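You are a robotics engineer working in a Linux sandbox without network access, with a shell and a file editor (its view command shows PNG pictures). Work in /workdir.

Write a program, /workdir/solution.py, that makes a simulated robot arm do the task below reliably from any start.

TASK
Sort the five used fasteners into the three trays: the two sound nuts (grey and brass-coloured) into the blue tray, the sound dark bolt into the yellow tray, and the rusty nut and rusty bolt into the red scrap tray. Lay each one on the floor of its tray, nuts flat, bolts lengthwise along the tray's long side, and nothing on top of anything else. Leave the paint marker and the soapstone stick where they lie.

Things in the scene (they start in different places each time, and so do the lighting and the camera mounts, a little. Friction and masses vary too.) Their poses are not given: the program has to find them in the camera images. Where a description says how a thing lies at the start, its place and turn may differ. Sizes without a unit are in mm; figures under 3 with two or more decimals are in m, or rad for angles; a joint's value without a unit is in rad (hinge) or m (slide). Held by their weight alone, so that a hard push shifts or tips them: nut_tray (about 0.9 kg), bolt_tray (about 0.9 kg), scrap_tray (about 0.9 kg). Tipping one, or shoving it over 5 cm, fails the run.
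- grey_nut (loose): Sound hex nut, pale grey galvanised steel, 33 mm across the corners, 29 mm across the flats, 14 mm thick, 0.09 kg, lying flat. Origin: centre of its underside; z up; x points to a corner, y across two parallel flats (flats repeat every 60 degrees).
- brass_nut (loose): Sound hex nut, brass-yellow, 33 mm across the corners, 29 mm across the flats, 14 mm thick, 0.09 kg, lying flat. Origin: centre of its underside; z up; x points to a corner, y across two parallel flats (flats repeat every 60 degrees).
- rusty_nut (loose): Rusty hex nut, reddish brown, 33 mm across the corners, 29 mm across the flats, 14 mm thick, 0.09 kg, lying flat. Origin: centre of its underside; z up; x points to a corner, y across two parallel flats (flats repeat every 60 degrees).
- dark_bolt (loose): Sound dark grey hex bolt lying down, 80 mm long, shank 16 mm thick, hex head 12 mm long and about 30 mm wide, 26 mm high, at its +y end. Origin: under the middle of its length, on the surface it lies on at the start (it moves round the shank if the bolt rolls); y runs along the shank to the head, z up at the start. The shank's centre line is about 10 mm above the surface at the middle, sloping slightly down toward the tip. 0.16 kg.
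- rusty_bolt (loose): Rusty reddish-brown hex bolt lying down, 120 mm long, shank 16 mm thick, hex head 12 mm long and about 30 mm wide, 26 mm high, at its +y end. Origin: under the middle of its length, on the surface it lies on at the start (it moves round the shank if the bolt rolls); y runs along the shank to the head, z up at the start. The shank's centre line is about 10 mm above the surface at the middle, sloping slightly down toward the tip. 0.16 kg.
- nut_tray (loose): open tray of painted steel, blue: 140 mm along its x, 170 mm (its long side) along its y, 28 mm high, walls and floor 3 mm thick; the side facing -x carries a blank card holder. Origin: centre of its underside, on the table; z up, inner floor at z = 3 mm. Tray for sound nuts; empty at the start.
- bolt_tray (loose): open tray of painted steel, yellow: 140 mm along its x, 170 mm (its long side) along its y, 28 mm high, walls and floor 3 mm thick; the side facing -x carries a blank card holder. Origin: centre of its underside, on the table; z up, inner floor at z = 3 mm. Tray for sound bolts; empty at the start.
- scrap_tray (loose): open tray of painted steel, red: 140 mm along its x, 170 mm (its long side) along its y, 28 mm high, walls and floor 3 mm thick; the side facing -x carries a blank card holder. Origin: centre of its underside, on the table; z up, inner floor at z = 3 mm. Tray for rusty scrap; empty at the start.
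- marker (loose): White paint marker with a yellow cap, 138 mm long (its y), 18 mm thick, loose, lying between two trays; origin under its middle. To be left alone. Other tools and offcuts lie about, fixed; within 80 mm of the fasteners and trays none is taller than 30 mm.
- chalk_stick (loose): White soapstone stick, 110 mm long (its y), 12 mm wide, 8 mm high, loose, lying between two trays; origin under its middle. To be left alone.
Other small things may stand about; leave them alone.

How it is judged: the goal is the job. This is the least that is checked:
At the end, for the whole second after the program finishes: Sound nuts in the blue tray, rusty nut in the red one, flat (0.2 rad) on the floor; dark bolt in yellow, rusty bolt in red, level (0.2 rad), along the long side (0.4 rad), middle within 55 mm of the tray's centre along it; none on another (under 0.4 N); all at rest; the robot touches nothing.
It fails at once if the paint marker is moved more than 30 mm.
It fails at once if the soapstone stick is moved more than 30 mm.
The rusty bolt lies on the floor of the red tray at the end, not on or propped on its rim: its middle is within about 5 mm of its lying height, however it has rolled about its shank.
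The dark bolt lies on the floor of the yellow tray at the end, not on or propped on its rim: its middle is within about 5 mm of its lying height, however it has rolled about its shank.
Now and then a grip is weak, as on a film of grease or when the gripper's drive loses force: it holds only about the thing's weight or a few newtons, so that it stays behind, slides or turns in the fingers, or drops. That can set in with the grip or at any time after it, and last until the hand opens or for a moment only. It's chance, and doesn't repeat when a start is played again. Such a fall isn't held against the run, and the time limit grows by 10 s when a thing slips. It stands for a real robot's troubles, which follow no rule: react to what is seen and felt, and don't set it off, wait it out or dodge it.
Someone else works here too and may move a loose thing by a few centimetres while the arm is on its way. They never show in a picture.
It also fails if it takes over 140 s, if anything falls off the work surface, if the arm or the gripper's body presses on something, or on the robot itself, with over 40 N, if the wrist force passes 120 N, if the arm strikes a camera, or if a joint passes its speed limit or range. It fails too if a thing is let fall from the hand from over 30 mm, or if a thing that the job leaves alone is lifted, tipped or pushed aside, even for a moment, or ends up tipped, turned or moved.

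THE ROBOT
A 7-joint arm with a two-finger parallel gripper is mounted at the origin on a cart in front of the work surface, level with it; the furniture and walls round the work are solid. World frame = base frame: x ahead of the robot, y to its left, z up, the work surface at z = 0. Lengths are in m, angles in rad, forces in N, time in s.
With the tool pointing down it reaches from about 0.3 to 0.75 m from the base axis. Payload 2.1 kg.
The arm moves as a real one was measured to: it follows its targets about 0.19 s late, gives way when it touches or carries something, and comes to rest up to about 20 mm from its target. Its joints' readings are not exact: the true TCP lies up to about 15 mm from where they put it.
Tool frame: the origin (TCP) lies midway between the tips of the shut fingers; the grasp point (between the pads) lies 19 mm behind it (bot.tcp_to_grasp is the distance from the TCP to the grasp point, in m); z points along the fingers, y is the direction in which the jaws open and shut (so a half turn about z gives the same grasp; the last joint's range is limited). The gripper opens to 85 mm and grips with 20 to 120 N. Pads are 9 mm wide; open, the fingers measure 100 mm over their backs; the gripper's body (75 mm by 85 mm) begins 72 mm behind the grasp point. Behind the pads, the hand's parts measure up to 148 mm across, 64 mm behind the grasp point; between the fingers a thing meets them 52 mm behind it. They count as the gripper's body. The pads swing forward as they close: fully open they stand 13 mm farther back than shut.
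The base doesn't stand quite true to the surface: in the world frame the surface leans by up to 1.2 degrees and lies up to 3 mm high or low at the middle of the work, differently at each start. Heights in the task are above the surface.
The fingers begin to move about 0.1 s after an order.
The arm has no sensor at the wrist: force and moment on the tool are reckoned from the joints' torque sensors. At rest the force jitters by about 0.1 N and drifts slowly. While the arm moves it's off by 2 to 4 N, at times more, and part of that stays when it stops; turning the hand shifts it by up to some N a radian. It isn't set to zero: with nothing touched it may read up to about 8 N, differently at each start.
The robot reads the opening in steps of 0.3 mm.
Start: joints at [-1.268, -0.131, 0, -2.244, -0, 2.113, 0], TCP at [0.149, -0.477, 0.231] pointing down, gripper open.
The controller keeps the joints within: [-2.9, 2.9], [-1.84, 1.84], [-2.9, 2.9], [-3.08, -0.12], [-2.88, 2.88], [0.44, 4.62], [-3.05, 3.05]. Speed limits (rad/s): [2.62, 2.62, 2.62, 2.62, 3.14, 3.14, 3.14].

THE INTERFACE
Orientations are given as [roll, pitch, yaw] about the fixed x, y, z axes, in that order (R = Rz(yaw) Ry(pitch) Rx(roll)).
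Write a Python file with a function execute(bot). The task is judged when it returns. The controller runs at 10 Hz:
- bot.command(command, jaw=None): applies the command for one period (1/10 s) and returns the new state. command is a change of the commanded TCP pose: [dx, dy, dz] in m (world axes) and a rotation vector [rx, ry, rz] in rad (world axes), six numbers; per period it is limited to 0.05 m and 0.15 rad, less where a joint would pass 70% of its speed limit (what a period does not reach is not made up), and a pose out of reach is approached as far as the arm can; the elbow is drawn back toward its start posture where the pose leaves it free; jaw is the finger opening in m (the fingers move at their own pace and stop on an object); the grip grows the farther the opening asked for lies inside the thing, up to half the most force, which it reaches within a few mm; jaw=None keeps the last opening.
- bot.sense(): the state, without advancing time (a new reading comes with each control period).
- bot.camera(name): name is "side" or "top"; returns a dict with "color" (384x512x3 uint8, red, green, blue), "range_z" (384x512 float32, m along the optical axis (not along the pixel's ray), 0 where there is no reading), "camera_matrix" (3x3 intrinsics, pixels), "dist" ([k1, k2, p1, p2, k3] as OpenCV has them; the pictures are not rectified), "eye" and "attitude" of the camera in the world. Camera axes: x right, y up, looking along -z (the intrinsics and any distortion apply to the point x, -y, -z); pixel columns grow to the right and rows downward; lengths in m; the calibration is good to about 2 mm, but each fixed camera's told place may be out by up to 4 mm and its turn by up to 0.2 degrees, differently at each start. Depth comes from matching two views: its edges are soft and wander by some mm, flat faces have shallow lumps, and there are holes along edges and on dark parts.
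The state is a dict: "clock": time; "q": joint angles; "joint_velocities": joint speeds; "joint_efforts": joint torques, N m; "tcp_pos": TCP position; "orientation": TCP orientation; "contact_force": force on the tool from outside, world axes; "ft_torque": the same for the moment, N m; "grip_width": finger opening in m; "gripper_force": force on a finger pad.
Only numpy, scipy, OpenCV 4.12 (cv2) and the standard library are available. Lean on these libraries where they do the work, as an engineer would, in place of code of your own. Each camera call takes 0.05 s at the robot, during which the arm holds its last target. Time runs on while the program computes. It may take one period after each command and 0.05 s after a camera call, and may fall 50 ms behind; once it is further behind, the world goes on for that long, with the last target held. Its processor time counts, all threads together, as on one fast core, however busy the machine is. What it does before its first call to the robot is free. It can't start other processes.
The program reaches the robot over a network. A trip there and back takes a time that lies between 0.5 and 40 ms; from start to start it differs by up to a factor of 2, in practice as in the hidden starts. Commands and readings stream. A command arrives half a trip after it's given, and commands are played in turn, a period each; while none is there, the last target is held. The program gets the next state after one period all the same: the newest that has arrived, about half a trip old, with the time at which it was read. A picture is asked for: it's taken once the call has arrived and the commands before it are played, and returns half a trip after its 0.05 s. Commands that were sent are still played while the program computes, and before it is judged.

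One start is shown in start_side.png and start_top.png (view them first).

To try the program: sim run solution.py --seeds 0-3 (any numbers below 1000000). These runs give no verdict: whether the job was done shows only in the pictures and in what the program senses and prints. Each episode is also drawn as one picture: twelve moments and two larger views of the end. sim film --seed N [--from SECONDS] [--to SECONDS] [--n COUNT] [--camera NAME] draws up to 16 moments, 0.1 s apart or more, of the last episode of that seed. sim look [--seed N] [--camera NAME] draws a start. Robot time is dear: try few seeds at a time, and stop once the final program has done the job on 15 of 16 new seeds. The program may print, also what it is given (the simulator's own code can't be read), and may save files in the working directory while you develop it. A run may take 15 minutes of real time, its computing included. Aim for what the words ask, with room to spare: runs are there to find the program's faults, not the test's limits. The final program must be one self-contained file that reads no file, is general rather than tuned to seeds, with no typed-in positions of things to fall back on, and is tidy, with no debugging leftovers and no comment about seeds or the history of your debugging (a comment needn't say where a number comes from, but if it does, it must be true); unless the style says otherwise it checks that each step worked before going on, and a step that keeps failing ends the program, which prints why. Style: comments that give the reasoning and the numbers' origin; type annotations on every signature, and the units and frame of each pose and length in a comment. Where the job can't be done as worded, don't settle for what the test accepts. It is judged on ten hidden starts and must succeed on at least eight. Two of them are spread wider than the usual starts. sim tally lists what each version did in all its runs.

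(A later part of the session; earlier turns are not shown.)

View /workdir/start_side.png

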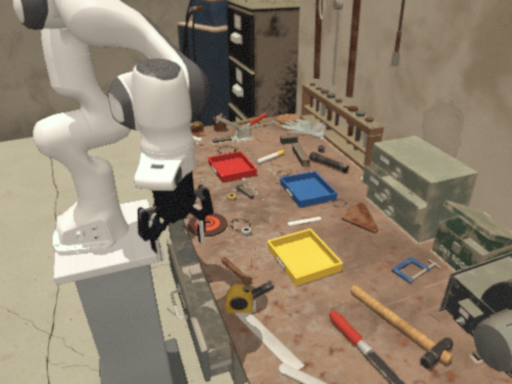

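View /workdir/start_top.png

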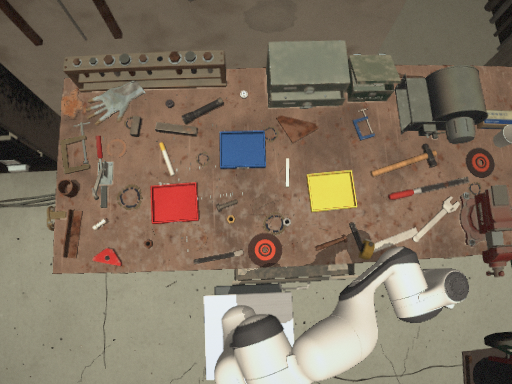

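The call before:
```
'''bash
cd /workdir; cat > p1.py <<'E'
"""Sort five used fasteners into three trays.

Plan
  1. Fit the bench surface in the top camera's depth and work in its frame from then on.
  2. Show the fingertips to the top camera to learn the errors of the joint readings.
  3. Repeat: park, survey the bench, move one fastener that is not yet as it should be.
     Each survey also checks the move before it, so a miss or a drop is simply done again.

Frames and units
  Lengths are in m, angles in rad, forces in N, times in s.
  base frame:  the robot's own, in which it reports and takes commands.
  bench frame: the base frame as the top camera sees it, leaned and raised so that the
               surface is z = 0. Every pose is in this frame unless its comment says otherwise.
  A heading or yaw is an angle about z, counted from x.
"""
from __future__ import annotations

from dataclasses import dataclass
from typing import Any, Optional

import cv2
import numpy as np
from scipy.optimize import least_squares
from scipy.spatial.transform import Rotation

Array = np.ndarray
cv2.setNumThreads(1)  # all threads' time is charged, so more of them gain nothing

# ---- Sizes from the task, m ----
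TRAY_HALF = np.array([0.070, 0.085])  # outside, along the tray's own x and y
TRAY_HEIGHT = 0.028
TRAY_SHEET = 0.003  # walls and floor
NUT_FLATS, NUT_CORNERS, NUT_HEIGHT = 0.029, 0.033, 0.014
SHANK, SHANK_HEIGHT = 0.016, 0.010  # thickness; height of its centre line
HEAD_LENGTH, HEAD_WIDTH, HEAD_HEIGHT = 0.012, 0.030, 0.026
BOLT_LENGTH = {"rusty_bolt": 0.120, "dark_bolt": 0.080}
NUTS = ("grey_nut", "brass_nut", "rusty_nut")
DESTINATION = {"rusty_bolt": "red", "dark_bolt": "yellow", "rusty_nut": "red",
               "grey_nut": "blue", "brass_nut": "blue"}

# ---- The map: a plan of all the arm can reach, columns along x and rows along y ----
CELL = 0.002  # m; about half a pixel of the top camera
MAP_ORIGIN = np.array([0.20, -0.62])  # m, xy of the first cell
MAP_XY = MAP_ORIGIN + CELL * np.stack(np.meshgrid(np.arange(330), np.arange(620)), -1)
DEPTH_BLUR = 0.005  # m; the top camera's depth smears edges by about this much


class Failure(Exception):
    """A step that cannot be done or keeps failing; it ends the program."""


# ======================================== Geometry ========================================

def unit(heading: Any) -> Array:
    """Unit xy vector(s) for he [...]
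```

View /workdir/pics/d0.png

```text
0
  nut? [0.308 0.292] 0.32 4.0 0.1 13.0 [-0.17 -0.1 ] [161. 155. 143.]
  nut? [ 0.396 -0.216] 0.32 3.46 0.0 11.2 [0.02 0.27] [177. 142.  90.]
  nut? [ 0.492 -0.176] 0.3 2.2 0.0 14.2 [0.15 0.08] [107.  75.  58.]
  nut? [0.41  0.542] 0.56 1.54 1.1 6.4 [-0.02 -0.02] [134. 112.  95.]
  nut? [0.768 0.418] 0.36 1.13 0.7 13.6 [-0.1  -0.02] [119. 108.  92.]
  nut? [ 0.288 -0.424] 0.39 1.12 9.5 25.5 [-0.    0.23] [115.  94.  62.]
  nut? [ 0.302 -0.43 ] 0.35 1.28 14.9 28.0 [-0.05 -0.01] [83. 71. 60.]
  nut? [ 0.2  -0.48] 0.57 1.01 11.1 36.2 [-0.18 -0.14] [92. 90. 86.]
  nut? [0.766 0.402] 0.36 1.11 0.9 10.0 [-0.03 -0.04] [87. 73. 63.]
  nut? [0.78  0.316] 0.42 1.39 0.4 13.7 [-0.09 -0.02] [122. 109.  92.]
  nut? [0.76  0.204] 0.41 1.33 6.8 11.2 [-0.07 -0.  ] [122. 106.  88.]
  nut? [0.768 0.25 ] 0.41 1.32 8.4 7.3 [-0.06 -0.02] [118. 103.  88.]
  nut? [0.764 0.228] 0.41 1.32 9.0 7.7 [-0.07  0.01] [122. 107.  88.]
  nut? [0.772 0.27 ] 0.41 1.34 9.7 8.4 [-0.08 -0.  ] [121. 107.  90.]
  nut? [0.828 0.39 ] 0.38 1.22 0.7 8.2 [-0.09 -0.01] [107.  96.  81.]
  nut? [0.776 0.292] 0.44 1.26 10.9 11.5 [-0.1  -0.02] [122. 110.  93.]
  nut? [0.756 0.182] 0.41 1.31 0.1 10.1 [-0.03 -0.  ] [117.  98.  82.]
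  nut? [0.422 0.524] 0.57 1.18 0.8 5.3 [0.05 0.01] [130. 101.  84.]
  nut? [ 0.25  -0.486] 0.57 1.0 1.8 6.5 [-0.03 -0.01] [137. 116.  97.]
  nut? [0.8   0.394] 0.38 1.16 9.6 7.7 [-0.07 -0.02] [91. 80. 68.]
  nut? [0.786 0.396] 0.35 1.22 3.5 6.8 [-0.08 -0.02] [88. 78. 66.]
  nut? [0.3  0.51] 0.53 1.75 9.8 8.7 [ 0.71 -0.06] [189.  75.  66.]
  nut? [0.296 0.05 ] 0.56 0.97 0.0 10.2 [-0.09 -0.05] [125. 111.  97.]
  nut? [0.524 0.554] 0.51 1.76 3.6 38.7 [-0.01  0.  ] [141. 117.  97.]
  nut? [0.438 0.512] 0.59 1.03 0.1 5.1 [-0.01 -0.01] [144. 118.  99.]
  nut? [0.614 0.522] 0.72 1.08 1.6 14.5 [-0.16 -0.05] [162. 154. 136.]
  nut? [ 0.25 -0.45] 0.56 1.01 0.0 5.4 [-0.03  0.35] [137. 116.  68.]
  nut? [0.808 0.208] 0.39 1.19 19.9 5.4 [-0.03 -0.  ] [92. 77. 64.]
  nut? [0.62  0.174] 0.63 1.3 0.0 5.1 [-0.04  0.29] [165. 140.  87.]
  nut? [0.858 0.11 ] 0.41 0.97 4.3 7.5 [-0.05 -0.05] [65. 56. 49.]
  nut? [0.284 0.13 ] 0.53 1.06 1.3 13.6 [-0.07 -0.08] [98. 86. 77.]
  nut? [0.274 0.458] 0.59 1.33 0.0 5.6 [0.1  0.02] [136. 101.  82.]
  nut? [0.274 0.166] 0.57 0.96 0.0 10.3 [-0.09 -0.06] [93. 82. 73.]
  nut? [0.468 0.09 ] 0.57 1.39 1.2 6.3 [-0.06 -0.04] [116. 100.  87.]
  nut? [0.484 0.076] 0.55 1.38 0.0 9.3 [-0.11 -0.04] [118. 108.  94.]
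  nut? [ 0.254 -0.566] 0.67 0.98 4.1 5.7 [-0.18 -0.15] [86. 84. 82.]
  nut? [0.288 0.106] 0.53 1.02 1.2 13.0 [-0.08 -0.04] [106.  94.  81.]
  nut? [0.858 0.55 ] 0.79 1.06 7.8 5.9 [-0.08 -0.05] [139. 123. 107.]
  nut? [0.654 0.52 ] 0.82 1.01 5.6 13.4 [-0.15 -0.05] [153. 145. 127.]
  nut? [ 0.27  -0.588] 0.58 1.06 0.0 37.7 [-0.09 -0.04] [124. 111.  96.]
  nut? [0.838 0.218] 0.51 1.06 0.0 26.0 [-0.11 -0.05] [97. 89. 78.]
  nut? [0.524 0.192] 0.82 1.2 0.5 5.9 [-0.03 -0.04] [146. 123. 106.]
  nut? [ 0.474 -0.55 ] 0.55 1.17 0.0 6.7 [ 0.09 -0.02] [123.  91.  77.]
   fit grey_nut [ 0.6 -1. ] [(39, 16795), (18, 23021)] [22020, 23792, 20137]
   fit brass_nut [-0.5 -0.6] [(11, 18341), (10, 18271)] [19995, 23457, 21570]
   fit rusty_nut [-0.3 -0.9] [(5, 14369), (10, 13632)] [15208, 16782, 15264]
  bolt? rusty_bolt [0.418 0.131] 0.86 0.93 0.95 [0.12 0.07] 0.75
  bolt? rusty_bolt [0.282 0.128] -1.37 0.85 0.87 [-0.15 -0.1 ] 0.55
  bolt? rusty_bolt [0.291 0.078] 1.74 0.83 0.86 [-0.15 -0.12] 0.55
  bolt? rusty_bolt [0.571 0.194] -0.13 0.8 0.89 [-0.16 -0.11] 1.95
  bolt? rusty_bolt [0.289 0.501] 1.31 0.75 0.75 [ 0.87 -0.07] 0.96
  bolt? rusty_bolt [0.449 0.049] 0.87 0.74 0.75 [-0.1  -0.04] 0.87
  bolt? dark_bolt [0.46  0.062] 0.86 0.95 0.96 [-0.12 -0.04] 0.87
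  bolt? dark_bolt [0.43  0.145] 0.86 0.8 0.84 [0.11 0.07] 0.77
  bolt? dark_bolt [0.298 0.489] 0.73 0.79 0.79 [ 0.94 -0.07] 0.94
  bolt? dark_bolt [0.307 0.527] -1.19 0.79 0.78 [ 0.92 -0.06] 0.95
  bolt? dark_bolt [0.592 0.192] -0.13 0.78 0.8 [-0.18 -0.12] 2.0
  bolt? dark_bolt [0.849 0.537] -0.94 0.78 0.96 [-0.17 -0.1 ] 1.37
3 5 0.08668989500000002 0.45533221199999985
1
  nut? [0.448 0.39 ] 0.27 4.86 0.0 9.9 [-0.17 -0.1 ] [165. 157. 139.]
  nut? [0.522 0.026] 0.28 3.9 0.0 13.6 [0.02 0.28] [181. 142.  86.]
  nut? [0.462 0.144] 0.27 2.58 0.0 12.1 [0.15 0.08] [112.  77.  57.]
  nut? [ 0.296 -0.426] 0.27 1.28 12.6 15.8 [-0.07 -0.03] [68. 59. 48.]
  nut? [0.76 0.41] 0.36 1.05 1.0 11.6 [ 0.01 -0.  ] [114.  91.  73.]
  nut? [0.764 0.256] 0.35 1.19 12.0 12.6 [-0.03 -0.01] [106.  87.  70.]
  nut? [0.762 0.428] 0.35 1.16 1.6 7.5 [-0.05 -0.02] [116.  97.  80.]
  nut? [0.82  0.398] 0.39 1.41 0.2 18.3 [-0.1  -0.03] [117. 103.  86.]
  nut? [0.776 0.33 ] 0.39 1.14 0.0 11.8 [-0.09 -0.02] [121. 106.  87.]
  nut? [0.772 0.308] 0.33 1.2 10.0 12.8 [-0.08 -0.02] [100.  86.  71.]
  nut? [0.758 0.232] 0.38 1.05 9.3 11.5 [-0.03  0.  ] [109.  89.  71.]
  nut? [0.768 0.28 ] 0.35 1.21 13.8 11.3 [-0.05 -0.02] [102.  85.  70.]
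  nut? [0.75  0.186] 0.4 1.15 0.1 7.5 [-0.02 -0.01] [120.  97.  79.]
  nut? [0.754 0.202] 0.37 1.15 5.7 10.2 [-0.03 -0.02] [106.  88.  71.]
  nut? [ 0.398 -0.156] 0.45 1.16 0.1 10.5 [-0.11 -0.03] [122. 109.  90.]
  nut? [0.78  0.404] 0.41 1.25 5.0 19.2 [-0.1 -0. ] [119. 105.  84.]
  nut? [0.406 0.55 ] 0.64 1.19 0.3 7.8 [-0.05 -0.06] [140. 118. 100.]
  nut? [0.798 0.402] 0.44 1.19 16.1 19.3 [-0.08 -0.03] [119. 103.  85.]
  nut? [0.294 0.518] 0.52 1.79 9.1 9.2 [ 0.72 -0.08] [191.  74.  64.]
  nut? [0.418 0.528] 0.62 1.42 0.0 6.0 [-0.01 -0.01] [135. 109.  88.]
  nut? [0.858 0.112] 0.33 1.06 0.8 8.2 [-0.05 -0.06] [67. 56. 48.]
  nut? [0.65  0.172] 0.68 1.46 1.8 7.1 [-0.02  0.  ] [149. 121.  97.]
  nut? [ 0.858 -0.286] 0.52 1.01 40.0 34.1 [-0.15 -0.05] [108. 100.  84.]
  nut? [ 0.378 -0.384] 0.41 1.33 0.7 6.5 [0. 0.] [121.  96.  77.]
  nut? [ 0.858 -0.3  ] 0.53 0.99 40.0 36.5 [-0.23 -0.06] [64. 64. 54.]
  nut? [0.806 0.212] 0.35 1.29 17.6 13.5 [-0.09 -0.11] [72. 63. 56.]
  nut? [ 0.478 -0.542] 0.45 1.24 0.0 5.8 [ 0.35 -0.03] [128.  72.  59.]
  nut? [ 0.364 -0.388] 0.41 1.23 0.3 7.7 [-0.16 -0.08] [75. 70. 61.]
  nut? [ 0.858 -0.222] 0.52 1.0 40.0 35.2 [-0.24 -0.07] [63. 63. 54.]
  nut? [ 0.858 -0.138] 0.53 1.0 24.0 38.1 [-0.24 -0.06] [63. 64. 55.]
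  nut? [ 0.336 -0.396] 0.35 1.34 0.8 6.5 [-0.16 -0.1 ] [68. 64. 57.]
  nut? [ 0.412 -0.08 ] 0.49 1.59 1.0 7.1 [-0.01  0.09] [128. 103.  75.]
  nut? [0.82  0.188] 0.35 1.25 10.1 15.4 [-0.17 -0.12] [58. 55. 50.]
  nut? [0.518 0.56 ] 0.49 1.72 4.9 32.1 [-0.02 -0.  ] [141. 115.  93.]
  nut? [ 0.566 -0.484] 0.58 1.39 0.0 6.9 [0.01 0.07] [140. 111.  83.]
  nut? [ 0.858 -0.2  ] 0.53 0.99 40.0 39.6 [-0.22 -0.05] [68. 68. 57.]
  nut? [0.29  0.054] 0.58 0.99 0.3 10.4 [-0.09 -0.06] [126. 110.  94.]
  nut? [0.272 0.174] 0.5 1.06 0.4 15.8 [-0.07 -0.04] [109.  93.  77.]
  nut? [0.832 0.226] 0.49 1.05 0.3 21.8 [-0.05 -0.01] [114.  96.  78.]
  nut? [ 0.858 -0.16 ] 0.53 1.0 40.0 38.9 [-0.26 -0.04] [64. 67. 56.]
  nut? [ 0.592 -0.614] 0.6 1.14 5.6 6.2 [0.   0.03] [129. 102.  80.]
  nut? [ 0.418 -0.064] 0.53 1.18 1.5 12.4 [0.03 0.02] [127.  98.  77.]
  nut? [ 0.2   -0.504] 0.6 0.93 18.7 7.6 [-0.18 -0.12] [137. 132. 119.]
  nut? [0.608 0.53 ] 0.73 1.06 3.2 13.6 [-0.18 -0.06] [146. 140. 119.]
  nut? [0.858 0.554] 0.77 1.0 11.5 7.8 [-0.05 -0.04] [130. 109.  91.]
  nut? [ 0.318 -0.402] 0.43 1.17 0.2 5.1 [-0.17 -0.12] [66. 62. 56.]
  nut? [0.838 0.156] 0.35 1.19 12.4 10.3 [-0.12 -0.12] [65. 59. 53.]
  nut? [0.278 0.134] 0.53 1.04 1.1 11.0 [-0.1  -0.08] [90. 79. 69.]
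  nut? [0.276 0.108] 0.51 1.06 0.9 12.6 [-0.1  -0.07] [89. 79. 68.]
  nut? [ 0.248 -0.584] 0.62 1.03 0.0 30.6 [-0.07 -0.02] [130. 112.  91.]
   fit grey_nut [ 0.  -0.1] [(39, 17750), (20, 22188)] [25705, 27775, 22193]
   fit brass_nut [ 0.6 -0.5] [(44, 36851), (23, 32675)] [35659, 38230, 35973]
   fit rusty_nut [-0.3 -0.2] [(52, 6820), (10, 6313)] [6646, 7195, 6735]
  bolt? rusty_bolt [0.633 0.161] 3.14 0.93 0.93 [-0.17 -0.06] 1.89
  bolt? rusty_bolt [ 0.473 -0.087] 2.85 0.89 0.95 [0.1  0.06] 0.71
  bolt? rusty_bolt [0.277 0.13 ] 1.72 0.82 0.88 [-0.16 -0.13] 0.55
  bolt? rusty_bolt [0.286 0.081] -1.37 0.82 0.85 [-0.16 -0.12] 0.55
  bolt? rusty_bolt [0.287 0.513] 1.32 0.75 0.75 [ 0.88 -0.1 ] 0.97
  bolt? rusty_bolt [ 0.406 -0.213] 1.74 0.74 0.76 [-0.12 -0.03] 0.89
  bolt? dark_bolt [ 0.404 -0.196] 1.74 0.95 0.96 [-0.11 -0.05] 0.84
  bolt? dark_bolt [0.843 0.55 ] -0.86 0.85 0.96 [-0.19 -0.09] 1.51
  bolt? dark_bolt [0.614 0.161] -3.12 0.8 0.84 [-0.18 -0.08] 1.87
  bolt? dark_bolt [0.68  0.622] 0.29 0.76 0.86 [-0.07 -0.05] 1.04
  bolt? dark_bolt [0.653 0.161] 3.12 0.76 0.79 [-0.17 -0.08] 1.89
  bolt? dark_bolt [ 0.349 -0.402] 0.3 0.76 0.8 [-0.17 -0.12] 0.53
3 5 0.07753263700000002 0.4799414719999999
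2
  nut? [0.44  0.088] 0.28 4.46 0.0 12.0 [-0.16 -0.11] [166. 160. 150.]
  nut? [ 0.42  -0.104] 0.31 3.62 1.2 15.3 [0.02 0.29] [191. 152.  96.]
  nut? [0.378 0.324] 0.29 2.13 0.0 11.3 [0.17 0.1 ] [115.  79.  60.]
  nut? [0.764 0.398] 0.35 1.22 0.8 5.1 [ 0.01 -0.  ] [127. 102.  87.]
  nut? [0.754 0.184] 0.37 1.52 0.3 12.5 [-0.03 -0.  ] [133. 112.  95.]
  nut? [ 0.294 -0.432] 0.31 1.17 17.2 21.7 [-0.06  0.04] [80. 69. 56.]
  nut? [0.768 0.262] 0.37 1.35 11.6 12.4 [-0.08  0.01] [126. 111.  93.]
  nut? [0.788 0.394] 0.35 1.41 4.6 9.4 [-0.08 -0.  ] [132. 116.  98.]
  nut? [0.758 0.208] 0.39 1.57 11.0 9.3 [-0.01  0.  ] [134. 110.  93.]
  nut? [0.806 0.39 ] 0.37 1.25 7.4 6.0 [-0.03 -0.02] [130. 109.  93.]
  nut? [ 0.2   -0.456] 0.49 1.06 24.8 39.6 [-0.18 -0.14] [101.  99.  95.]
  nut? [0.764 0.416] 0.41 1.24 0.0 12.1 [-0.05  0.  ] [129. 111.  94.]
  nut? [0.404 0.542] 0.55 1.59 0.4 7.7 [-0.01 -0.02] [143. 118. 101.]
  nut? [0.778 0.316] 0.39 1.5 2.5 10.0 [-0.11 -0.02] [118. 107.  92.]
  nut? [0.77  0.282] 0.4 1.11 9.9 10.6 [-0.1  -0.01] [128. 115.  98.]
  nut? [0.762 0.23 ] 0.44 1.23 12.4 9.8 [-0.    0.01] [136. 111.  93.]
  nut? [ 0.326 -0.354] 0.51 1.34 0.6 12.8 [-0.01 -0.01] [140. 115.  97.]
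  nut? [0.858 0.104] 0.35 1.06 4.2 15.2 [-0.04 -0.06] [65. 55. 49.]
  nut? [0.804 0.206] 0.4 1.11 20.0 11.0 [-0.02 -0.02] [108.  90.  78.]
  nut? [0.428 0.51 ] 0.6 1.39 1.3 6.6 [-0.02 -0.02] [147. 123. 105.]
  nut? [0.296 0.506] 0.52 1.73 9.7 10.2 [ 0.75 -0.08] [190.  73.  66.]
  nut? [ 0.212 -0.474] 0.5 1.1 3.3 9.2 [-0.18 -0.16] [87. 85. 84.]
  nut? [ 0.368 -0.396] 0.42 1.32 1.8 7.2 [-0.14 -0.12] [85. 79. 75.]
  nut? [0.608 0.518] 0.67 1.05 1.4 12.4 [-0.15 -0.06] [164. 156. 140.]
  nut? [0.294 0.044] 0.57 0.97 0.2 10.7 [-0.08 -0.06] [136. 120. 107.]
  nut? [0.522 0.128] 0.54 1.29 0.0 5.2 [-0.02 -0.03] [136. 113.  98.]
  nut? [0.518 0.552] 0.6 1.54 3.3 36.3 [-0.01 -0.01] [144. 119. 101.]
  nut? [0.82 0.18] 0.38 1.2 9.4 11.3 [-0.15 -0.12] [60. 57. 54.]
  nut? [0.642 0.518] 0.75 1.0 9.8 21.1 [-0.15 -0.06] [146. 139. 125.]
  nut? [0.838 0.146] 0.35 1.16 10.0 7.6 [-0.09 -0.08] [70. 63. 57.]
  nut? [0.268 0.452] 0.5 1.82 0.0 6.3 [0.08 0.02] [141. 106.  88.]
  nut? [ 0.38  -0.392] 0.49 1.19 0.7 6.9 [-0.01 -0.  ] [119.  98.  82.]
  nut? [0.844 0.132] 0.37 1.07 12.3 10.8 [-0.14 -0.09] [61. 57. 53.]
  nut? [ 0.478 -0.552] 0.5 1.45 0.2 16.0 [ 0.09 -0.02] [121.  90.  77.]
  nut? [0.516 0.144] 0.51 1.34 0.0 6.7 [0.1  0.02] [114.  84.  69.]
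  nut? [ 0.264 -0.326] 0.42 1.09 0.9 11.3 [-0.07 -0.04] [74. 65. 57.]
  nut? [0.484 0.228] 0.61 1.18 0.3 5.7 [-0.01  0.01] [144. 119.  99.]
  nut? [0.274 0.166] 0.55 1.01 0.0 11.4 [-0.08 -0.07] [114. 100.  90.]
  nut? [ 0.574 -0.492] 0.63 1.2 0.0 5.8 [0.01 0.05] [147. 119.  95.]
  nut? [0.278 0.146] 0.52 1.02 0.1 10.5 [-0.04 -0.03] [106.  90.  78.]
  nut? [0.282 0.124] 0.53 1.04 0.0 9.5 [-0.07 -0.06] [104.  91.  81.]
  nut? [ 0.284 -0.588] 0.56 1.06 0.0 31.1 [-0.11 -0.09] [107.  97.  90.]
  nut? [0.284 0.106] 0.54 1.02 0.0 10.7 [-0.09 -0.04] [106.  95.  83.]
  nut? [ 0.858 -0.228] 0.55 0.99 40.0 37.8 [-0.21 -0.06] [67. 67. 60.]
  nut? [0.64 0.16] 0.88 1.11 1.3 5.8 [-0.01 -0.01] [152. 125. 107.]
  nut? [0.674 0.156] 0.79 1.25 1.9 5.3 [-0.02  0.01] [147. 122. 102.]
  nut? [0.834 0.216] 0.48 1.04 0.0 20.1 [-0.12 -0.07] [90. 83. 75.]
   fit grey_nut [0.3 1.6] [(38, 30625), (16, 22602)] [26888, 31033, 28497]
   fit rusty_nut [-0.2 -1.1] [(47, 11741), (15, 12093)] [12121, 12115, 11972]
   fit brass_nut [-0.4  0.7] [(39, 24734), (35, 24280)] [28925, 34799, 30228]
  bolt? rusty_bolt [0.649 0.172] 3.08 0.89 0.92 [-0.18 -0.12] 1.98
  bolt? rusty_bolt [0.512 0.183] 1.82 0.89 0.9 [0.11 0.07] 0.77
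  bolt? rusty_bolt [0.29  0.069] -1.43 0.76 0.84 [-0.15 -0.12] 0.55
  bolt? rusty_bolt [0.282 0.12 ] 1.72 0.75 0.85 [-0.15 -0.12] 0.54
  bolt? rusty_bolt [0.289 0.512] -1.77 0.74 0.72 [ 0.85 -0.07] 0.96
  bolt? rusty_bolt [ 0.277 -0.338] -0.53 0.73 0.76 [-0.12 -0.05] 0.77
  bolt? dark_bolt [ 0.292 -0.347] -0.53 0.94 0.97 [-0.11 -0.04] 0.86
  bolt? dark_bolt [0.841 0.539] -0.8 0.87 0.93 [-0.17 -0.1 ] 1.45
  bolt? dark_bolt [0.508 0.201] 1.85 0.87 0.88 [0.09 0.07] 0.78
  bolt? dark_bolt [ 0.351 -0.409] 0.19 0.84 0.89 [-0.14 -0.11] 0.58
  bolt? dark_bolt [0.664 0.171] -0.04 0.78 0.84 [-0.18 -0.12] 1.99
  bolt? dark_bolt [0.293 0.483] 0.81 0.76 0.78 [ 0.93 -0.07] 0.96
3 5 0.06377617599999996 0.4651361519999999
3
  nut? [ 0.538 -0.112] 0.26 4.69 0.0 9.6 [-0.18 -0.11] [167. 161. 147.]
  nut? [0.31  0.372] 0.3 3.47 0.6 15.2 [0.01 0.28] [181. 144.  89.]
  nut? [0.778 0.308] 0.33 1.44 6.2 10.7 [0. 0.] [143. 114.  93.]
  nut? [0.436 0.11 ] 0.28 2.3 0.4 16.0 [0.14 0.09] [117.  81.  60.]
  nut? [0.764 0.224] 0.35 1.36 11.4 15.1 [ 0.   -0.01] [132. 106.  87.]
  nut? [0.766 0.418] 0.33 1.58 0.0 8.2 [-0.05 -0.02] [126. 106.  89.]
  nut? [0.782 0.326] 0.37 1.25 0.6 9.2 [ 0.01 -0.  ] [147. 117.  97.]
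  nut? [0.768 0.248] 0.36 1.36 12.3 13.0 [-0.08  0.  ] [135. 118.  96.]
  nut? [0.774 0.28 ] 0.39 1.17 12.1 15.7 [-0.01 -0.  ] [140. 114.  93.]
  nut? [ 0.2   -0.446] 0.51 1.07 16.6 39.6 [-0.19 -0.15] [87. 84. 81.]
  nut? [ 0.304 -0.428] 0.35 1.47 10.1 28.8 [-0.07  0.03] [87. 75. 60.]
  nut? [ 0.29  -0.422] 0.38 1.27 7.0 20.5 [-0.    0.19] [123. 100.  68.]
  nut? [0.758 0.198] 0.37 1.27 4.2 7.7 [-0.05 -0.  ] [126. 106.  88.]
  nut? [0.612 0.522] 0.55 1.05 2.1 9.5 [-0.23 -0.14] [160. 162. 152.]
  nut? [0.81 0.21] 0.33 1.25 15.8 18.8 [-0.03 -0.06] [81. 67. 58.]
  nut? [ 0.226 -0.618] 0.5 0.88 0.1 5.7 [-0.16 -0.1 ] [105.  99.  90.]
  nut? [0.828 0.392] 0.34 1.41 1.1 9.4 [-0.08 -0.04] [98. 85. 73.]
  nut? [0.296 0.05 ] 0.54 0.97 0.1 11.7 [-0.09 -0.05] [128. 113.  98.]
  nut? [0.56  0.142] 0.63 1.2 0.6 7.3 [-0.01 -0.02] [150. 122. 102.]
  nut? [0.41 0.54] 0.57 1.04 1.9 6.5 [-0.06 -0.01] [136. 115.  96.]
  nut? [0.788 0.398] 0.34 1.14 1.5 6.4 [-0.02 -0.02] [83. 67. 56.]
  nut? [0.804 0.396] 0.29 1.32 9.5 5.7 [-0.03 -0.02] [81. 67. 56.]
  nut? [0.548 0.138] 0.62 1.14 0.7 9.9 [-0.03 -0.02] [148. 123. 103.]
  nut? [0.658 0.524] 0.59 1.19 8.8 16.8 [-0.12 -0.06] [135. 123. 107.]
  nut? [0.526 0.554] 0.55 1.62 1.3 38.5 [-0.04 -0.01] [144. 120. 100.]
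  nut? [0.422 0.522] 0.54 1.1 0.6 6.7 [-0.02 -0.  ] [118.  97.  79.]
  nut? [0.3  0.51] 0.53 1.74 10.0 12.5 [ 0.7  -0.07] [198.  78.  69.]
  nut? [0.538 0.066] 0.46 1.16 0.0 10.2 [0.04 0.03] [123.  95.  75.]
  nut? [0.608 0.542] 0.63 1.2 3.2 30.0 [-0.2  -0.08] [147. 144. 129.]
< truncated lines 222-573 >
...0.07] [135. 108.  84.]
  nut? [0.302 0.27 ] 0.46 1.35 0.9 14.3 [0.01 0.  ] [130. 104.  86.]
  nut? [ 0.434 -0.14 ] 0.46 1.58 0.0 8.5 [-0.07 -0.03] [114.  99.  84.]
  nut? [ 0.316 -0.408] 0.4 1.2 3.1 5.8 [-0.13 -0.11] [66. 61. 56.]
  nut? [ 0.384 -0.386] 0.42 1.33 0.5 11.9 [0. 0.] [126. 102.  84.]
  nut? [ 0.372 -0.39 ] 0.34 1.37 2.0 10.5 [-0.16 -0.07] [75. 71. 63.]
  nut? [0.296 0.05 ] 0.56 0.95 1.4 8.0 [-0.11 -0.07] [120. 108.  96.]
  nut? [0.654 0.524] 0.6 1.05 9.8 22.1 [-0.12 -0.1 ] [115. 104.  95.]
  nut? [0.644 0.59 ] 0.46 1.72 0.0 6.0 [ 0.   -0.01] [119.  96.  80.]
  nut? [0.642 0.524] 0.6 1.08 8.7 26.9 [-0.19 -0.08] [106. 104.  93.]
  nut? [0.318 0.276] 0.55 1.4 0.1 10.3 [0.01 0.  ] [135. 109.  90.]
  nut? [ 0.274 -0.588] 0.52 1.1 0.0 35.8 [-0.1  -0.11] [100.  89.  82.]
  nut? [0.286 0.124] 0.51 1.04 0.6 12.7 [-0.08 -0.06] [89. 78. 68.]
  nut? [0.276 0.168] 0.51 1.0 0.4 13.1 [-0.07 -0.05] [100.  86.  75.]
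  nut? [ 0.858 -0.212] 0.45 1.01 40.0 32.0 [-0.21 -0.05] [65. 65. 57.]
  nut? [0.76  0.612] 0.47 1.53 3.8 7.5 [-0.09 -0.  ] [113. 100.  83.]
  nut? [0.282 0.148] 0.5 1.04 0.8 14.1 [-0.05 -0.05] [86. 73. 63.]
  nut? [0.59  0.546] 0.71 1.19 3.3 38.4 [-0.18 -0.06] [140. 136. 120.]
  nut? [ 0.442 -0.16 ] 0.55 1.56 1.2 8.3 [-0.03 -0.02] [136. 113.  95.]
  nut? [0.288 0.096] 0.51 1.05 0.4 11.2 [-0.08 -0.05] [90. 78. 68.]
  nut? [ 0.858 -0.236] 0.51 1.11 40.0 33.7 [-0.19 -0.07] [71. 69. 61.]
  nut? [ 0.858 -0.18 ] 0.47 0.99 26.6 29.1 [-0.2  -0.06] [55. 54. 47.]
  nut? [0.834 0.222] 0.49 1.01 0.0 23.1 [-0.05 -0.05] [106.  90.  78.]
  nut? [ 0.298 -0.05 ] 0.59 1.16 3.9 5.1 [0.63 0.14] [199.  85.  61.]
  nut? [ 0.314 -0.454] 0.56 1.46 4.5 27.3 [-0.02  0.24] [143. 118.  77.]
  nut? [ 0.264 -0.574] 0.59 1.02 0.0 7.1 [-0.2  -0.16] [72. 71. 69.]
  nut? [ 0.858 -0.156] 0.44 1.01 26.9 13.0 [-0.2  -0.08] [53. 52. 47.]
   fit grey_nut [-0.  0.] [(40, 25188), (19, 30741)] [32970, 34070, 28222]
   fit rusty_nut [ 0.1 -0.9] [(42, 13495), (15, 15280)] [14099, 15192, 14808]
   fit brass_nut [-0.2  0.7] [(44, 19579), (15, 21231)] [19998, 21288, 22559]
  bolt? rusty_bolt [0.289 0.325] -1.2 0.9 0.97 [0.13 0.08] 0.74
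  bolt? rusty_bolt [0.285 0.125] 1.75 0.83 0.85 [-0.16 -0.12] 0.53
  bolt? rusty_bolt [0.623 0.123] -3.03 0.81 0.9 [-0.2  -0.13] 2.06
  bolt? rusty_bolt [0.29  0.508] 1.39 0.76 0.75 [ 0.82 -0.08] 0.98
  bolt? rusty_bolt [ 0.394 -0.162] 0.25 0.72 0.73 [-0.12 -0.03] 0.9
  bolt? rusty_bolt [ 0.425 -0.154] -2.88 0.64 0.66 [-0.12 -0.03] 0.92
  bolt? dark_bolt [ 0.411 -0.158] 0.28 0.9 0.93 [-0.12 -0.03] 0.88
  bolt? dark_bolt [ 0.355 -0.403] 0.3 0.8 0.89 [-0.16 -0.11] 0.56
  bolt? dark_bolt [0.602 0.122] -3.04 0.8 0.86 [-0.21 -0.12] 2.06
  bolt? dark_bolt [0.281 0.143] 1.7 0.79 0.84 [-0.15 -0.12] 0.52
  bolt? dark_bolt [0.848 0.543] -0.87 0.78 0.96 [-0.23 -0.15] 1.44
  bolt? dark_bolt [0.296 0.308] -1.23 0.78 0.84 [0.12 0.09] 0.75
3 5 0.07206744800000031 0.56138757
9
  nut? [ 0.324 -0.302] 0.26 5.02 0.0 10.5 [-0.18 -0.1 ] [183. 170. 150.]
  nut? [0.426 0.41 ] 0.28 4.34 0.1 12.7 [0.   0.27] [200. 154.  94.]
  nut? [ 0.446 -0.164] 0.27 2.52 0.0 13.7 [0.14 0.09] [122.  82.  60.]
  nut? [0.766 0.42 ] 0.29 1.19 0.3 10.0 [-0.07 -0.02] [133. 110.  90.]
  nut? [ 0.302 -0.434] 0.24 1.58 6.5 25.7 [-0.1  -0.02] [75. 64. 52.]
  nut? [0.764 0.402] 0.29 1.33 0.8 7.0 [0.02 0.01] [128.  98.  77.]
  nut? [0.758 0.204] 0.31 1.39 7.0 8.6 [-0.04  0.01] [139. 112.  88.]
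  nut? [0.766 0.25 ] 0.32 1.42 9.2 8.8 [-0.11  0.  ] [133. 115.  92.]
  nut? [0.782 0.398] 0.31 1.38 1.3 12.5 [-0.07  0.01] [133. 110.  87.]
  nut? [0.82  0.392] 0.32 1.32 4.4 8.4 [-0.09 -0.03] [119. 101.  83.]
  nut? [0.776 0.3  ] 0.32 1.19 11.2 8.8 [-0.1  -0.02] [131. 113.  92.]
  nut? [0.772 0.286] 0.31 1.36 7.7 9.3 [-0.08 -0.02] [132. 112.  90.]
  nut? [0.78  0.326] 0.34 1.34 0.3 9.6 [-0.07 -0.  ] [141. 117.  93.]
  nut? [0.406 0.546] 0.55 1.82 0.5 7.4 [-0.09 -0.06] [152. 129. 110.]
  nut? [ 0.2   -0.486] 0.42 1.01 15.3 22.0 [-0.2  -0.16] [80. 76. 71.]
  nut? [0.522 0.554] 0.44 1.72 2.7 33.7 [-0.07 -0.02] [143. 119.  97.]
  nut? [0.806 0.208] 0.31 1.27 20.6 10.8 [-0.06 -0.04] [103.  85.  71.]
  nut? [0.858 0.112] 0.35 1.01 4.8 11.1 [-0.06 -0.11] [58. 48. 42.]
  nut? [0.296 0.512] 0.51 1.78 8.9 12.9 [ 0.74 -0.08] [202.  75.  64.]
  nut? [ 0.478 -0.55 ] 0.43 1.46 1.5 10.7 [ 0.17 -0.02] [130.  85.  69.]
  nut? [0.612 0.524] 0.51 1.08 4.6 8.0 [-0.27 -0.2 ] [118. 121. 117.]
  nut? [0.35  0.202] 0.48 1.64 0.4 15.4 [-0.08 -0.  ] [143. 121.  96.]
  nut? [0.292 0.048] 0.56 0.97 0.5 11.7 [-0.1  -0.05] [142. 123. 103.]
  nut? [ 0.858 -0.21 ] 0.48 0.99 40.0 29.9 [-0.22 -0.05] [70. 68. 57.]
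  nut? [ 0.858 -0.308] 0.5 0.96 40.0 38.4 [-0.22 -0.07] [68. 66. 56.]
  nut? [0.364 0.192] 0.54 1.43 1.4 8.0 [-0.05 -0.01] [150. 123.  98.]
  nut? [0.82  0.184] 0.31 1.33 12.8 12.0 [-0.14 -0.12] [60. 53. 48.]
  nut? [0.838 0.152] 0.34 1.11 8.4 10.7 [-0.17 -0.11] [67. 62. 55.]
  nut? [ 0.38 -0.39] 0.42 1.39 0.0 5.6 [0.   0.02] [146. 113.  88.]
  nut? [0.842 0.142] 0.32 1.12 10.7 10.1 [-0.15 -0.14] [61. 55. 50.]
  nut? [ 0.272 -0.594] 0.5 1.06 0.0 33.8 [-0.07 -0.08] [130. 108.  93.]
  nut? [0.584 0.066] 0.51 1.54 1.0 9.9 [0.01 0.  ] [139. 106.  84.]
  nut? [ 0.858 -0.12 ] 0.52 1.03 0.4 21.9 [-0.06 -0.01] [133. 109.  88.]
  nut? [ 0.858 -0.16 ] 0.5 1.0 40.0 28.4 [-0.23 -0.07] [73. 71. 61.]
  nut? [0.424 0.518] 0.59 1.28 0.0 10.2 [ 0.04 -0.01] [146. 109.  88.]
  nut? [0.654 0.524] 0.57 1.05 2.7 9.3 [-0.2  -0.06] [114. 109.  92.]
  nut? [0.592 0.048] 0.48 1.58 1.5 12.4 [0.06 0.01] [128.  94.  74.]
  nut? [0.282 0.128] 0.51 1.05 1.7 13.7 [-0.09 -0.06] [105.  89.  75.]
  nut? [ 0.344 -0.402] 0.44 1.1 0.5 6.5 [-0.16 -0.07] [81. 74. 63.]
  nut? [ 0.858 -0.182] 0.52 0.96 40.0 30.4 [-0.23 -0.06] [72. 70. 59.]
  nut? [0.276 0.166] 0.51 1.04 0.5 12.7 [-0.07 -0.03] [111.  92.  76.]
  nut? [ 0.858 -0.354] 0.51 1.01 40.0 36.5 [-0.22 -0.07] [73. 71. 61.]
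  nut? [0.606 0.542] 0.49 1.42 5.3 35.0 [-0.27 -0.09] [131. 134. 117.]
  nut? [0.652 0.132] 0.7 1.02 1.1 5.3 [-0.08 -0.04] [140. 117.  97.]
  nut? [ 0.36  -0.396] 0.47 1.08 0.1 7.6 [-0.1  -0.08] [89. 77. 66.]
  nut? [0.278 0.15 ] 0.51 1.04 0.8 12.0 [-0.06 -0.02] [106.  88.  72.]
  nut? [0.284 0.106] 0.51 1.04 2.6 12.1 [-0.06 -0.04] [107.  88.  73.]
  nut? [ 0.566 -0.492] 0.61 1.29 0.0 10.7 [0.   0.04] [153. 118.  90.]
  nut? [0.836 0.218] 0.45 1.1 0.0 16.9 [-0.13 -0.03] [103.  90.  74.]
  nut? [ 0.858 -0.328] 0.47 1.0 40.0 37.0 [-0.22 -0.08] [73. 70. 61.]
  nut? [ 0.33  -0.406] 0.42 1.22 0.5 5.1 [-0.17 -0.11] [73. 67. 60.]
  nut? [ 0.306 -0.05 ] 0.58 1.17 3.8 6.1 [0.47 0.13] [194.  93.  65.]
  nut? [0.582 0.548] 0.72 1.23 3.4 38.5 [-0.26 -0.09] [145. 146. 128.]
  nut? [0.762 0.552] 0.57 1.29 2.4 38.8 [ 0.33 -0.02] [146.  81.  66.]
  nut? [ 0.256 -0.574] 0.58 1.0 0.0 5.4 [-0.21 -0.15] [78. 74. 69.]
  nut? [0.638 0.152] 0.83 1.04 0.7 5.3 [-0.04 -0.01] [149. 121.  97.]
  nut? [ 0.858 -0.136] 0.55 1.0 4.1 29.6 [-0.2  -0.07] [76. 73. 62.]
  nut? [0.762 0.612] 0.54 1.35 0.4 5.5 [-0.08 -0.  ] [124. 105.  84.]
  nut? [0.646 0.592] 0.57 1.25 0.0 5.4 [-0.01  0.01] [135. 106.  84.]
  nut? [ 0.382 -0.402] 0.56 0.94 0.0 7.8 [-0.06 -0.01] [137. 113.  91.]
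   fit grey_nut [0.6 0. ] [(41, 36903), (33, 33880)] [40484, 46557, 41743]
   fit brass_nut [-0.1 -0.8] [(59, 16430), (60, 16400)] [25758, 31652, 25882]
   fit rusty_nut [-0.7 -0.7] [(47, 9696), (23, 9521)] [9498, 9588, 9537]
  bolt? rusty_bolt [0.543 0.038] 0.38 0.91 0.98 [0.13 0.07] 0.76
  bolt? rusty_bolt [0.634 0.138] 0.31 0.82 0.89 [-0.27 -0.14] 1.91
  bolt? rusty_bolt [0.287 0.078] 1.72 0.8 0.86 [-0.14 -0.12] 0.53
  bolt? rusty_bolt [0.281 0.127] -1.47 0.75 0.85 [-0.16 -0.12] 0.52
  bolt? rusty_bolt [0.384 0.247] -2.07 0.68 0.69 [-0.12 -0.03] 0.91
  bolt? rusty_bolt [0.696 0.617] -2.94 0.68 0.77 [-0.23 -0.05] 0.95
  bolt? dark_bolt [0.375 0.231] -2.08 0.9 0.91 [-0.13 -0.04] 0.88
  bolt? dark_bolt [0.845 0.548] -0.93 0.82 0.91 [-0.3 -0.2] 1.34
  bolt? dark_bolt [0.655 0.145] 0.28 0.81 0.86 [-0.28 -0.15] 1.92
  bolt? dark_bolt [0.559 0.044] 0.39 0.78 0.79 [0.12 0.08] 0.77
  bolt? dark_bolt [0.279 0.146] 1.64 0.78 0.84 [-0.17 -0.12] 0.52
  bolt? dark_bolt [0.677 0.612] -2.96 0.76 0.79 [-0.22 -0.1 ] 0.95
3 5 0.07439874599999996 0.5409052609999998
10
  nut? [0.348 0.344] 0.47 2.82 0.2 14.8 [-0.16 -0.09] [170. 160. 144.]
  nut? [ 0.528 -0.072] 0.41 2.67 0.0 11.3 [0.02 0.26] [176. 138.  88.]
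  nut? [ 0.36 -0.25] 0.4 1.68 0.2 12.4 [0.13 0.05] [113.  80.  62.]
  nut? [0.766 0.424] 0.46 1.38 0.1 11.5 [-0.07 -0.01] [128. 110.  91.]
  nut? [0.766 0.406] 0.46 1.15 0.2 10.6 [0.01 0.01] [128. 101.  82.]
  nut? [0.764 0.234] 0.49 1.23 11.2 6.8 [0.01 0.01] [137. 108.  88.]
  nut? [ 0.292 -0.426] 0.4 1.03 10.9 13.5 [-0.11 -0.01] [68. 61. 50.]
  nut? [ 0.2   -0.484] 0.58 1.0 24.4 11.7 [-0.19 -0.13] [90. 87. 81.]
  nut? [0.756 0.188] 0.5 1.35 1.3 13.7 [-0.02  0.01] [136. 110.  90.]
  nut? [0.776 0.294] 0.5 1.08 12.9 13.4 [-0.1  -0.02] [123. 108.  90.]
  nut? [0.778 0.314] 0.52 1.09 3.1 12.5 [-0.08 -0.03] [124. 108.  91.]
  nut? [0.81  0.398] 0.52 1.18 12.7 13.0 [-0.08 -0.01] [125. 108.  90.]
  nut? [0.298 0.514] 0.58 1.6 6.9 9.1 [ 0.62 -0.06] [186.  79.  70.]
  nut? [0.522 0.558] 0.55 1.61 2.9 37.7 [-0.05 -0.01] [137. 116.  96.]
  nut? [0.794 0.4  ] 0.49 1.16 11.3 13.2 [-0.07 -0.01] [130. 111.  92.]
  nut? [0.76  0.212] 0.49 1.27 9.1 10.9 [-0.01 -0.  ] [139. 112.  92.]
  nut? [0.78  0.328] 0.58 1.09 0.4 8.9 [-0.04 -0.02] [131. 109.  92.]
  nut? [ 0.482 -0.546] 0.5 1.26 0.2 8.5 [ 0.31 -0.03] [123.  72.  61.]
  nut? [0.828 0.396] 0.52 1.34 0.6 13.8 [-0.1  -0.03] [120. 106.  90.]
  nut? [ 0.382 -0.388] 0.51 1.17 0.0 8.7 [-0.01 -0.01] [121.  98.  81.]
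  nut? [ 0.574 -0.486] 0.64 1.24 0.8 7.6 [0.01 0.04] [143. 113.  89.]
  nut? [ 0.346 -0.398] 0.44 1.21 0.7 5.0 [-0.14 -0.12] [77. 71. 65.]
  nut? [0.296 0.052] 0.64 0.99 0.6 10.8 [-0.08 -0.05] [132. 115.  99.]
  nut? [0.858 0.12 ] 0.49 0.99 2.9 16.5 [-0.05 -0.08] [72. 60. 53.]
  nut? [ 0.364 -0.392] 0.44 1.26 0.2 6.4 [-0.14 -0.08] [82. 76. 68.]
   fit brass_nut [ 1.  -0.2] [(41, 19259), (8, 13542)] [17332, 19588, 16793]
   fit rusty_nut [0.3 0.9] [(39, 7756), (16, 8643)] [8607, 8933, 8083]
  bolt? rusty_bolt [0.53  0.131] -0.44 0.95 0.96 [0.11 0.08] 0.81
  bolt? rusty_bolt [0.649 0.191] -3.12 0.83 0.84 [-0.19 -0.12] 1.95
  bolt? rusty_bolt [0.284 0.122] 1.7 0.76 0.83 [-0.12 -0.09] 0.61
  bolt? rusty_bolt [0.289 0.082] 1.71 0.72 0.88 [-0.13 -0.1 ] 0.62
  bolt? rusty_bolt [0.288 0.503] 1.3 0.72 0.72 [ 0.76 -0.04] 0.97
  bolt? rusty_bolt [0.848 0.533] -1.08 0.71 0.72 [-0.    0.07] 1.04
  bolt? dark_bolt [0.49  0.024] -1.14 0.93 0.96 [-0.1  -0.04] 0.87
  bolt? dark_bolt [0.841 0.549] -0.93 0.9 0.95 [-0.16 -0.08] 1.41
  bolt? dark_bolt [0.546 0.123] -0.44 0.86 0.86 [0.11 0.08] 0.81
  bolt? dark_bolt [0.624 0.191] -0.06 0.79 0.81 [-0.19 -0.12] 1.95
  bolt? dark_bolt [0.68  0.618] 0.34 0.75 0.65 [-0.06 -0.07] 1.0
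  bolt? dark_bolt [0.281 0.142] 1.68 0.74 0.8 [-0.12 -0.09] 0.6
3 4 0.06476335600000027 0.42291884599999996
11
  nut? [0.498 0.112] 0.27 4.74 0.0 13.1 [-0.17 -0.11] [161. 155. 143.]
  nut? [0.344 0.316] 0.28 3.9 0.0 12.2 [0.02 0.26] [182. 144.  92.]
  nut? [ 0.414 -0.354] 0.27 2.36 0.0 10.9 [0.13 0.08] [106.  76.  58.]
  nut? [0.76 0.42] 0.34 1.11 0.0 9.5 [-0.06 -0.01] [109.  94.  79.]
  nut? [0.772 0.32 ] 0.37 1.31 1.1 13.6 [-0.02 -0.01] [118.  97.  81.]
  nut? [0.822 0.392] 0.33 1.47 2.9 12.9 [-0.06 -0.02] [110.  95.  80.]
  nut? [ 0.284 -0.428] 0.4 1.14 15.7 19.1 [-0.04  0.13] [99. 83. 60.]
  nut? [0.604 0.522] 0.59 1.08 1.6 13.8 [-0.2  -0.07] [160. 158. 140.]
  nut? [ 0.2   -0.482] 0.67 1.03 30.0 20.8 [-0.19 -0.15] [96. 94. 91.]
  nut? [ 0.296 -0.432] 0.39 1.31 14.9 16.4 [-0.06  0.09] [90. 77. 58.]
  nut? [0.29 0.51] 0.51 1.82 11.0 12.8 [ 0.72 -0.07] [189.  74.  66.]
  nut? [0.804 0.21 ] 0.35 1.15 16.4 21.5 [-0.02 -0.02] [85. 70. 59.]
  nut? [0.79  0.396] 0.33 1.23 7.7 9.2 [-0.01 -0.02] [91. 74. 63.]
  nut? [0.762 0.254] 0.35 1.16 11.5 17.6 [-0.01 -0.01] [91. 74. 62.]
  nut? [0.766 0.278] 0.36 1.2 12.7 18.8 [-0.01 -0.03] [90. 73. 62.]
  nut? [0.758 0.234] 0.36 1.22 12.0 14.4 [-0.   -0.02] [88. 71. 60.]
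  nut? [0.754 0.208] 0.38 1.11 13.8 11.5 [-0.02 -0.02] [88. 73. 62.]
  nut? [0.77 0.3 ] 0.38 1.15 13.2 18.0 [-0.02 -0.02] [92. 76. 64.]
  nut? [0.646 0.522] 0.67 1.01 4.2 16.6 [-0.19 -0.09] [143. 141. 128.]
  nut? [0.566 0.062] 0.42 1.51 0.7 14.0 [0.04 0.06] [114.  88.  69.]
  nut? [0.75 0.19] 0.38 1.21 2.0 13.7 [-0.04 -0.02] [88. 75. 63.]
  nut? [ 0.858 -0.238] 0.52 0.99 40.0 39.5 [-0.16 -0.06] [95. 91. 80.]
  nut? [0.59  0.154] 0.7 1.01 2.2 6.4 [-0.02 -0.01] [135. 112.  93.]
  nut? [ 0.858 -0.29 ] 0.52 1.0 40.0 39.9 [-0.14 -0.06] [97. 90. 79.]
  nut? [0.6  0.54] 0.61 1.32 4.6 35.3 [-0.18 -0.06] [148. 143. 126.]
  nut? [0.514 0.556] 0.5 1.68 5.1 32.2 [-0.04 -0.01] [137. 115.  96.]
  nut? [0.564 0.156] 0.69 1.04 2.0 5.6 [-0.01 -0.  ] [139. 113.  94.]
  nut? [ 0.242 -0.486] 0.68 0.98 1.6 10.3 [-0.08 -0.02] [131. 114.  97.]
  nut? [0.288 0.048] 0.55 0.99 0.1 11.3 [-0.09 -0.06] [121. 107.  94.]
  nut? [ 0.858 -0.314] 0.52 1.0 40.0 39.9 [-0.23 -0.06] [61. 62. 54.]
  nut? [ 0.858 -0.326] 0.53 0.99 40.0 39.6 [-0.23 -0.06] [61. 62. 55.]
  nut? [0.858 0.102] 0.31 1.08 1.8 7.8 [-0.05 -0.06] [62. 53. 46.]
  nut? [0.678 0.544] 0.56 1.17 6.3 36.6 [0.04 0.01] [135. 105.  86.]
  nut? [0.636 0.592] 0.53 1.34 0.0 5.3 [-0.    0.02] [124. 101.  82.]
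  nut? [ 0.858 -0.12 ] 0.57 0.93 2.0 33.9 [-0.11 -0.03] [106.  95.  82.]
  nut? [0.648 0.15 ] 0.71 0.97 1.9 5.2 [-0.01  0.07] [132. 108.  83.]
  nut? [ 0.516 -0.15 ] 0.44 1.38 0.8 5.1 [-0.03 -0.02] [91. 75. 64.]
  nut? [0.858 0.546] 0.79 0.89 9.7 6.6 [-0.02 -0.01] [123. 102.  86.]
  nut? [ 0.858 -0.134] 0.52 1.0 14.5 39.4 [-0.19 -0.03] [70. 68. 58.]
  nut? [0.762 0.554] 0.58 1.28 1.2 36.1 [ 0.11 -0.01] [138. 100.  84.]
  nut? [0.276 0.028] 0.65 1.03 0.5 5.1 [-0.06 -0.04] [128. 110.  95.]
  nut? [0.662 0.148] 0.68 1.13 1.1 5.6 [0.   0.13] [133. 108.  78.]
   fit grey_nut [ 0.7 -0.4] [(53, 29059), (11, 26387)] [35243, 37206, 30063]
   fit brass_nut [-1.2 -1.2] [(50, 18074), (11, 18061)] [24740, 22291, 18961]
   fit rusty_nut [-0.9  1.1] [(4, 7520), (4, 7513)] [8071, 9065, 8651]
  bolt? rusty_bolt [0.519 0.058] 0.25 0.89 0.92 [0.11 0.08] 0.73
  bolt? rusty_bolt [0.614 0.165] -0.06 0.86 0.89 [-0.17 -0.11] 1.97
  bolt? rusty_bolt [0.282 0.075] -1.44 0.78 0.87 [-0.16 -0.12] 0.54
  bolt? rusty_bolt [ 0.526 -0.1  ] -1.51 0.69 0.71 [-0.12 -0.04] 0.93
  bolt? rusty_bolt [0.275 0.131] 1.68 0.68 0.86 [-0.15 -0.11] 0.55
  bolt? rusty_bolt [0.85  0.531] -0.92 0.67 0.92 [-0.17 -0.1 ] 1.32
  bolt? dark_bolt [ 0.527 -0.119] -1.49 0.93 0.96 [-0.12 -0.04] 0.9
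  bolt? dark_bolt [0.84  0.547] -0.85 0.91 0.96 [-0.19 -0.1 ] 1.55
  bolt? dark_bolt [0.857 0.471] -0.32 0.85 0.96 [-0.06 -0.07] 1.11
  bolt? dark_bolt [0.537 0.062] 0.26 0.81 0.85 [0.11 0.08] 0.74
  bolt? dark_bolt [0.588 0.166] 3.08 0.78 0.86 [-0.18 -0.1 ] 1.92
  bolt? dark_bolt [ 0.351 -0.408] 0.28 0.76 0.79 [-0.15 -0.13] 0.54
3 5 0.06325601900000066 0.5095553180000003
```

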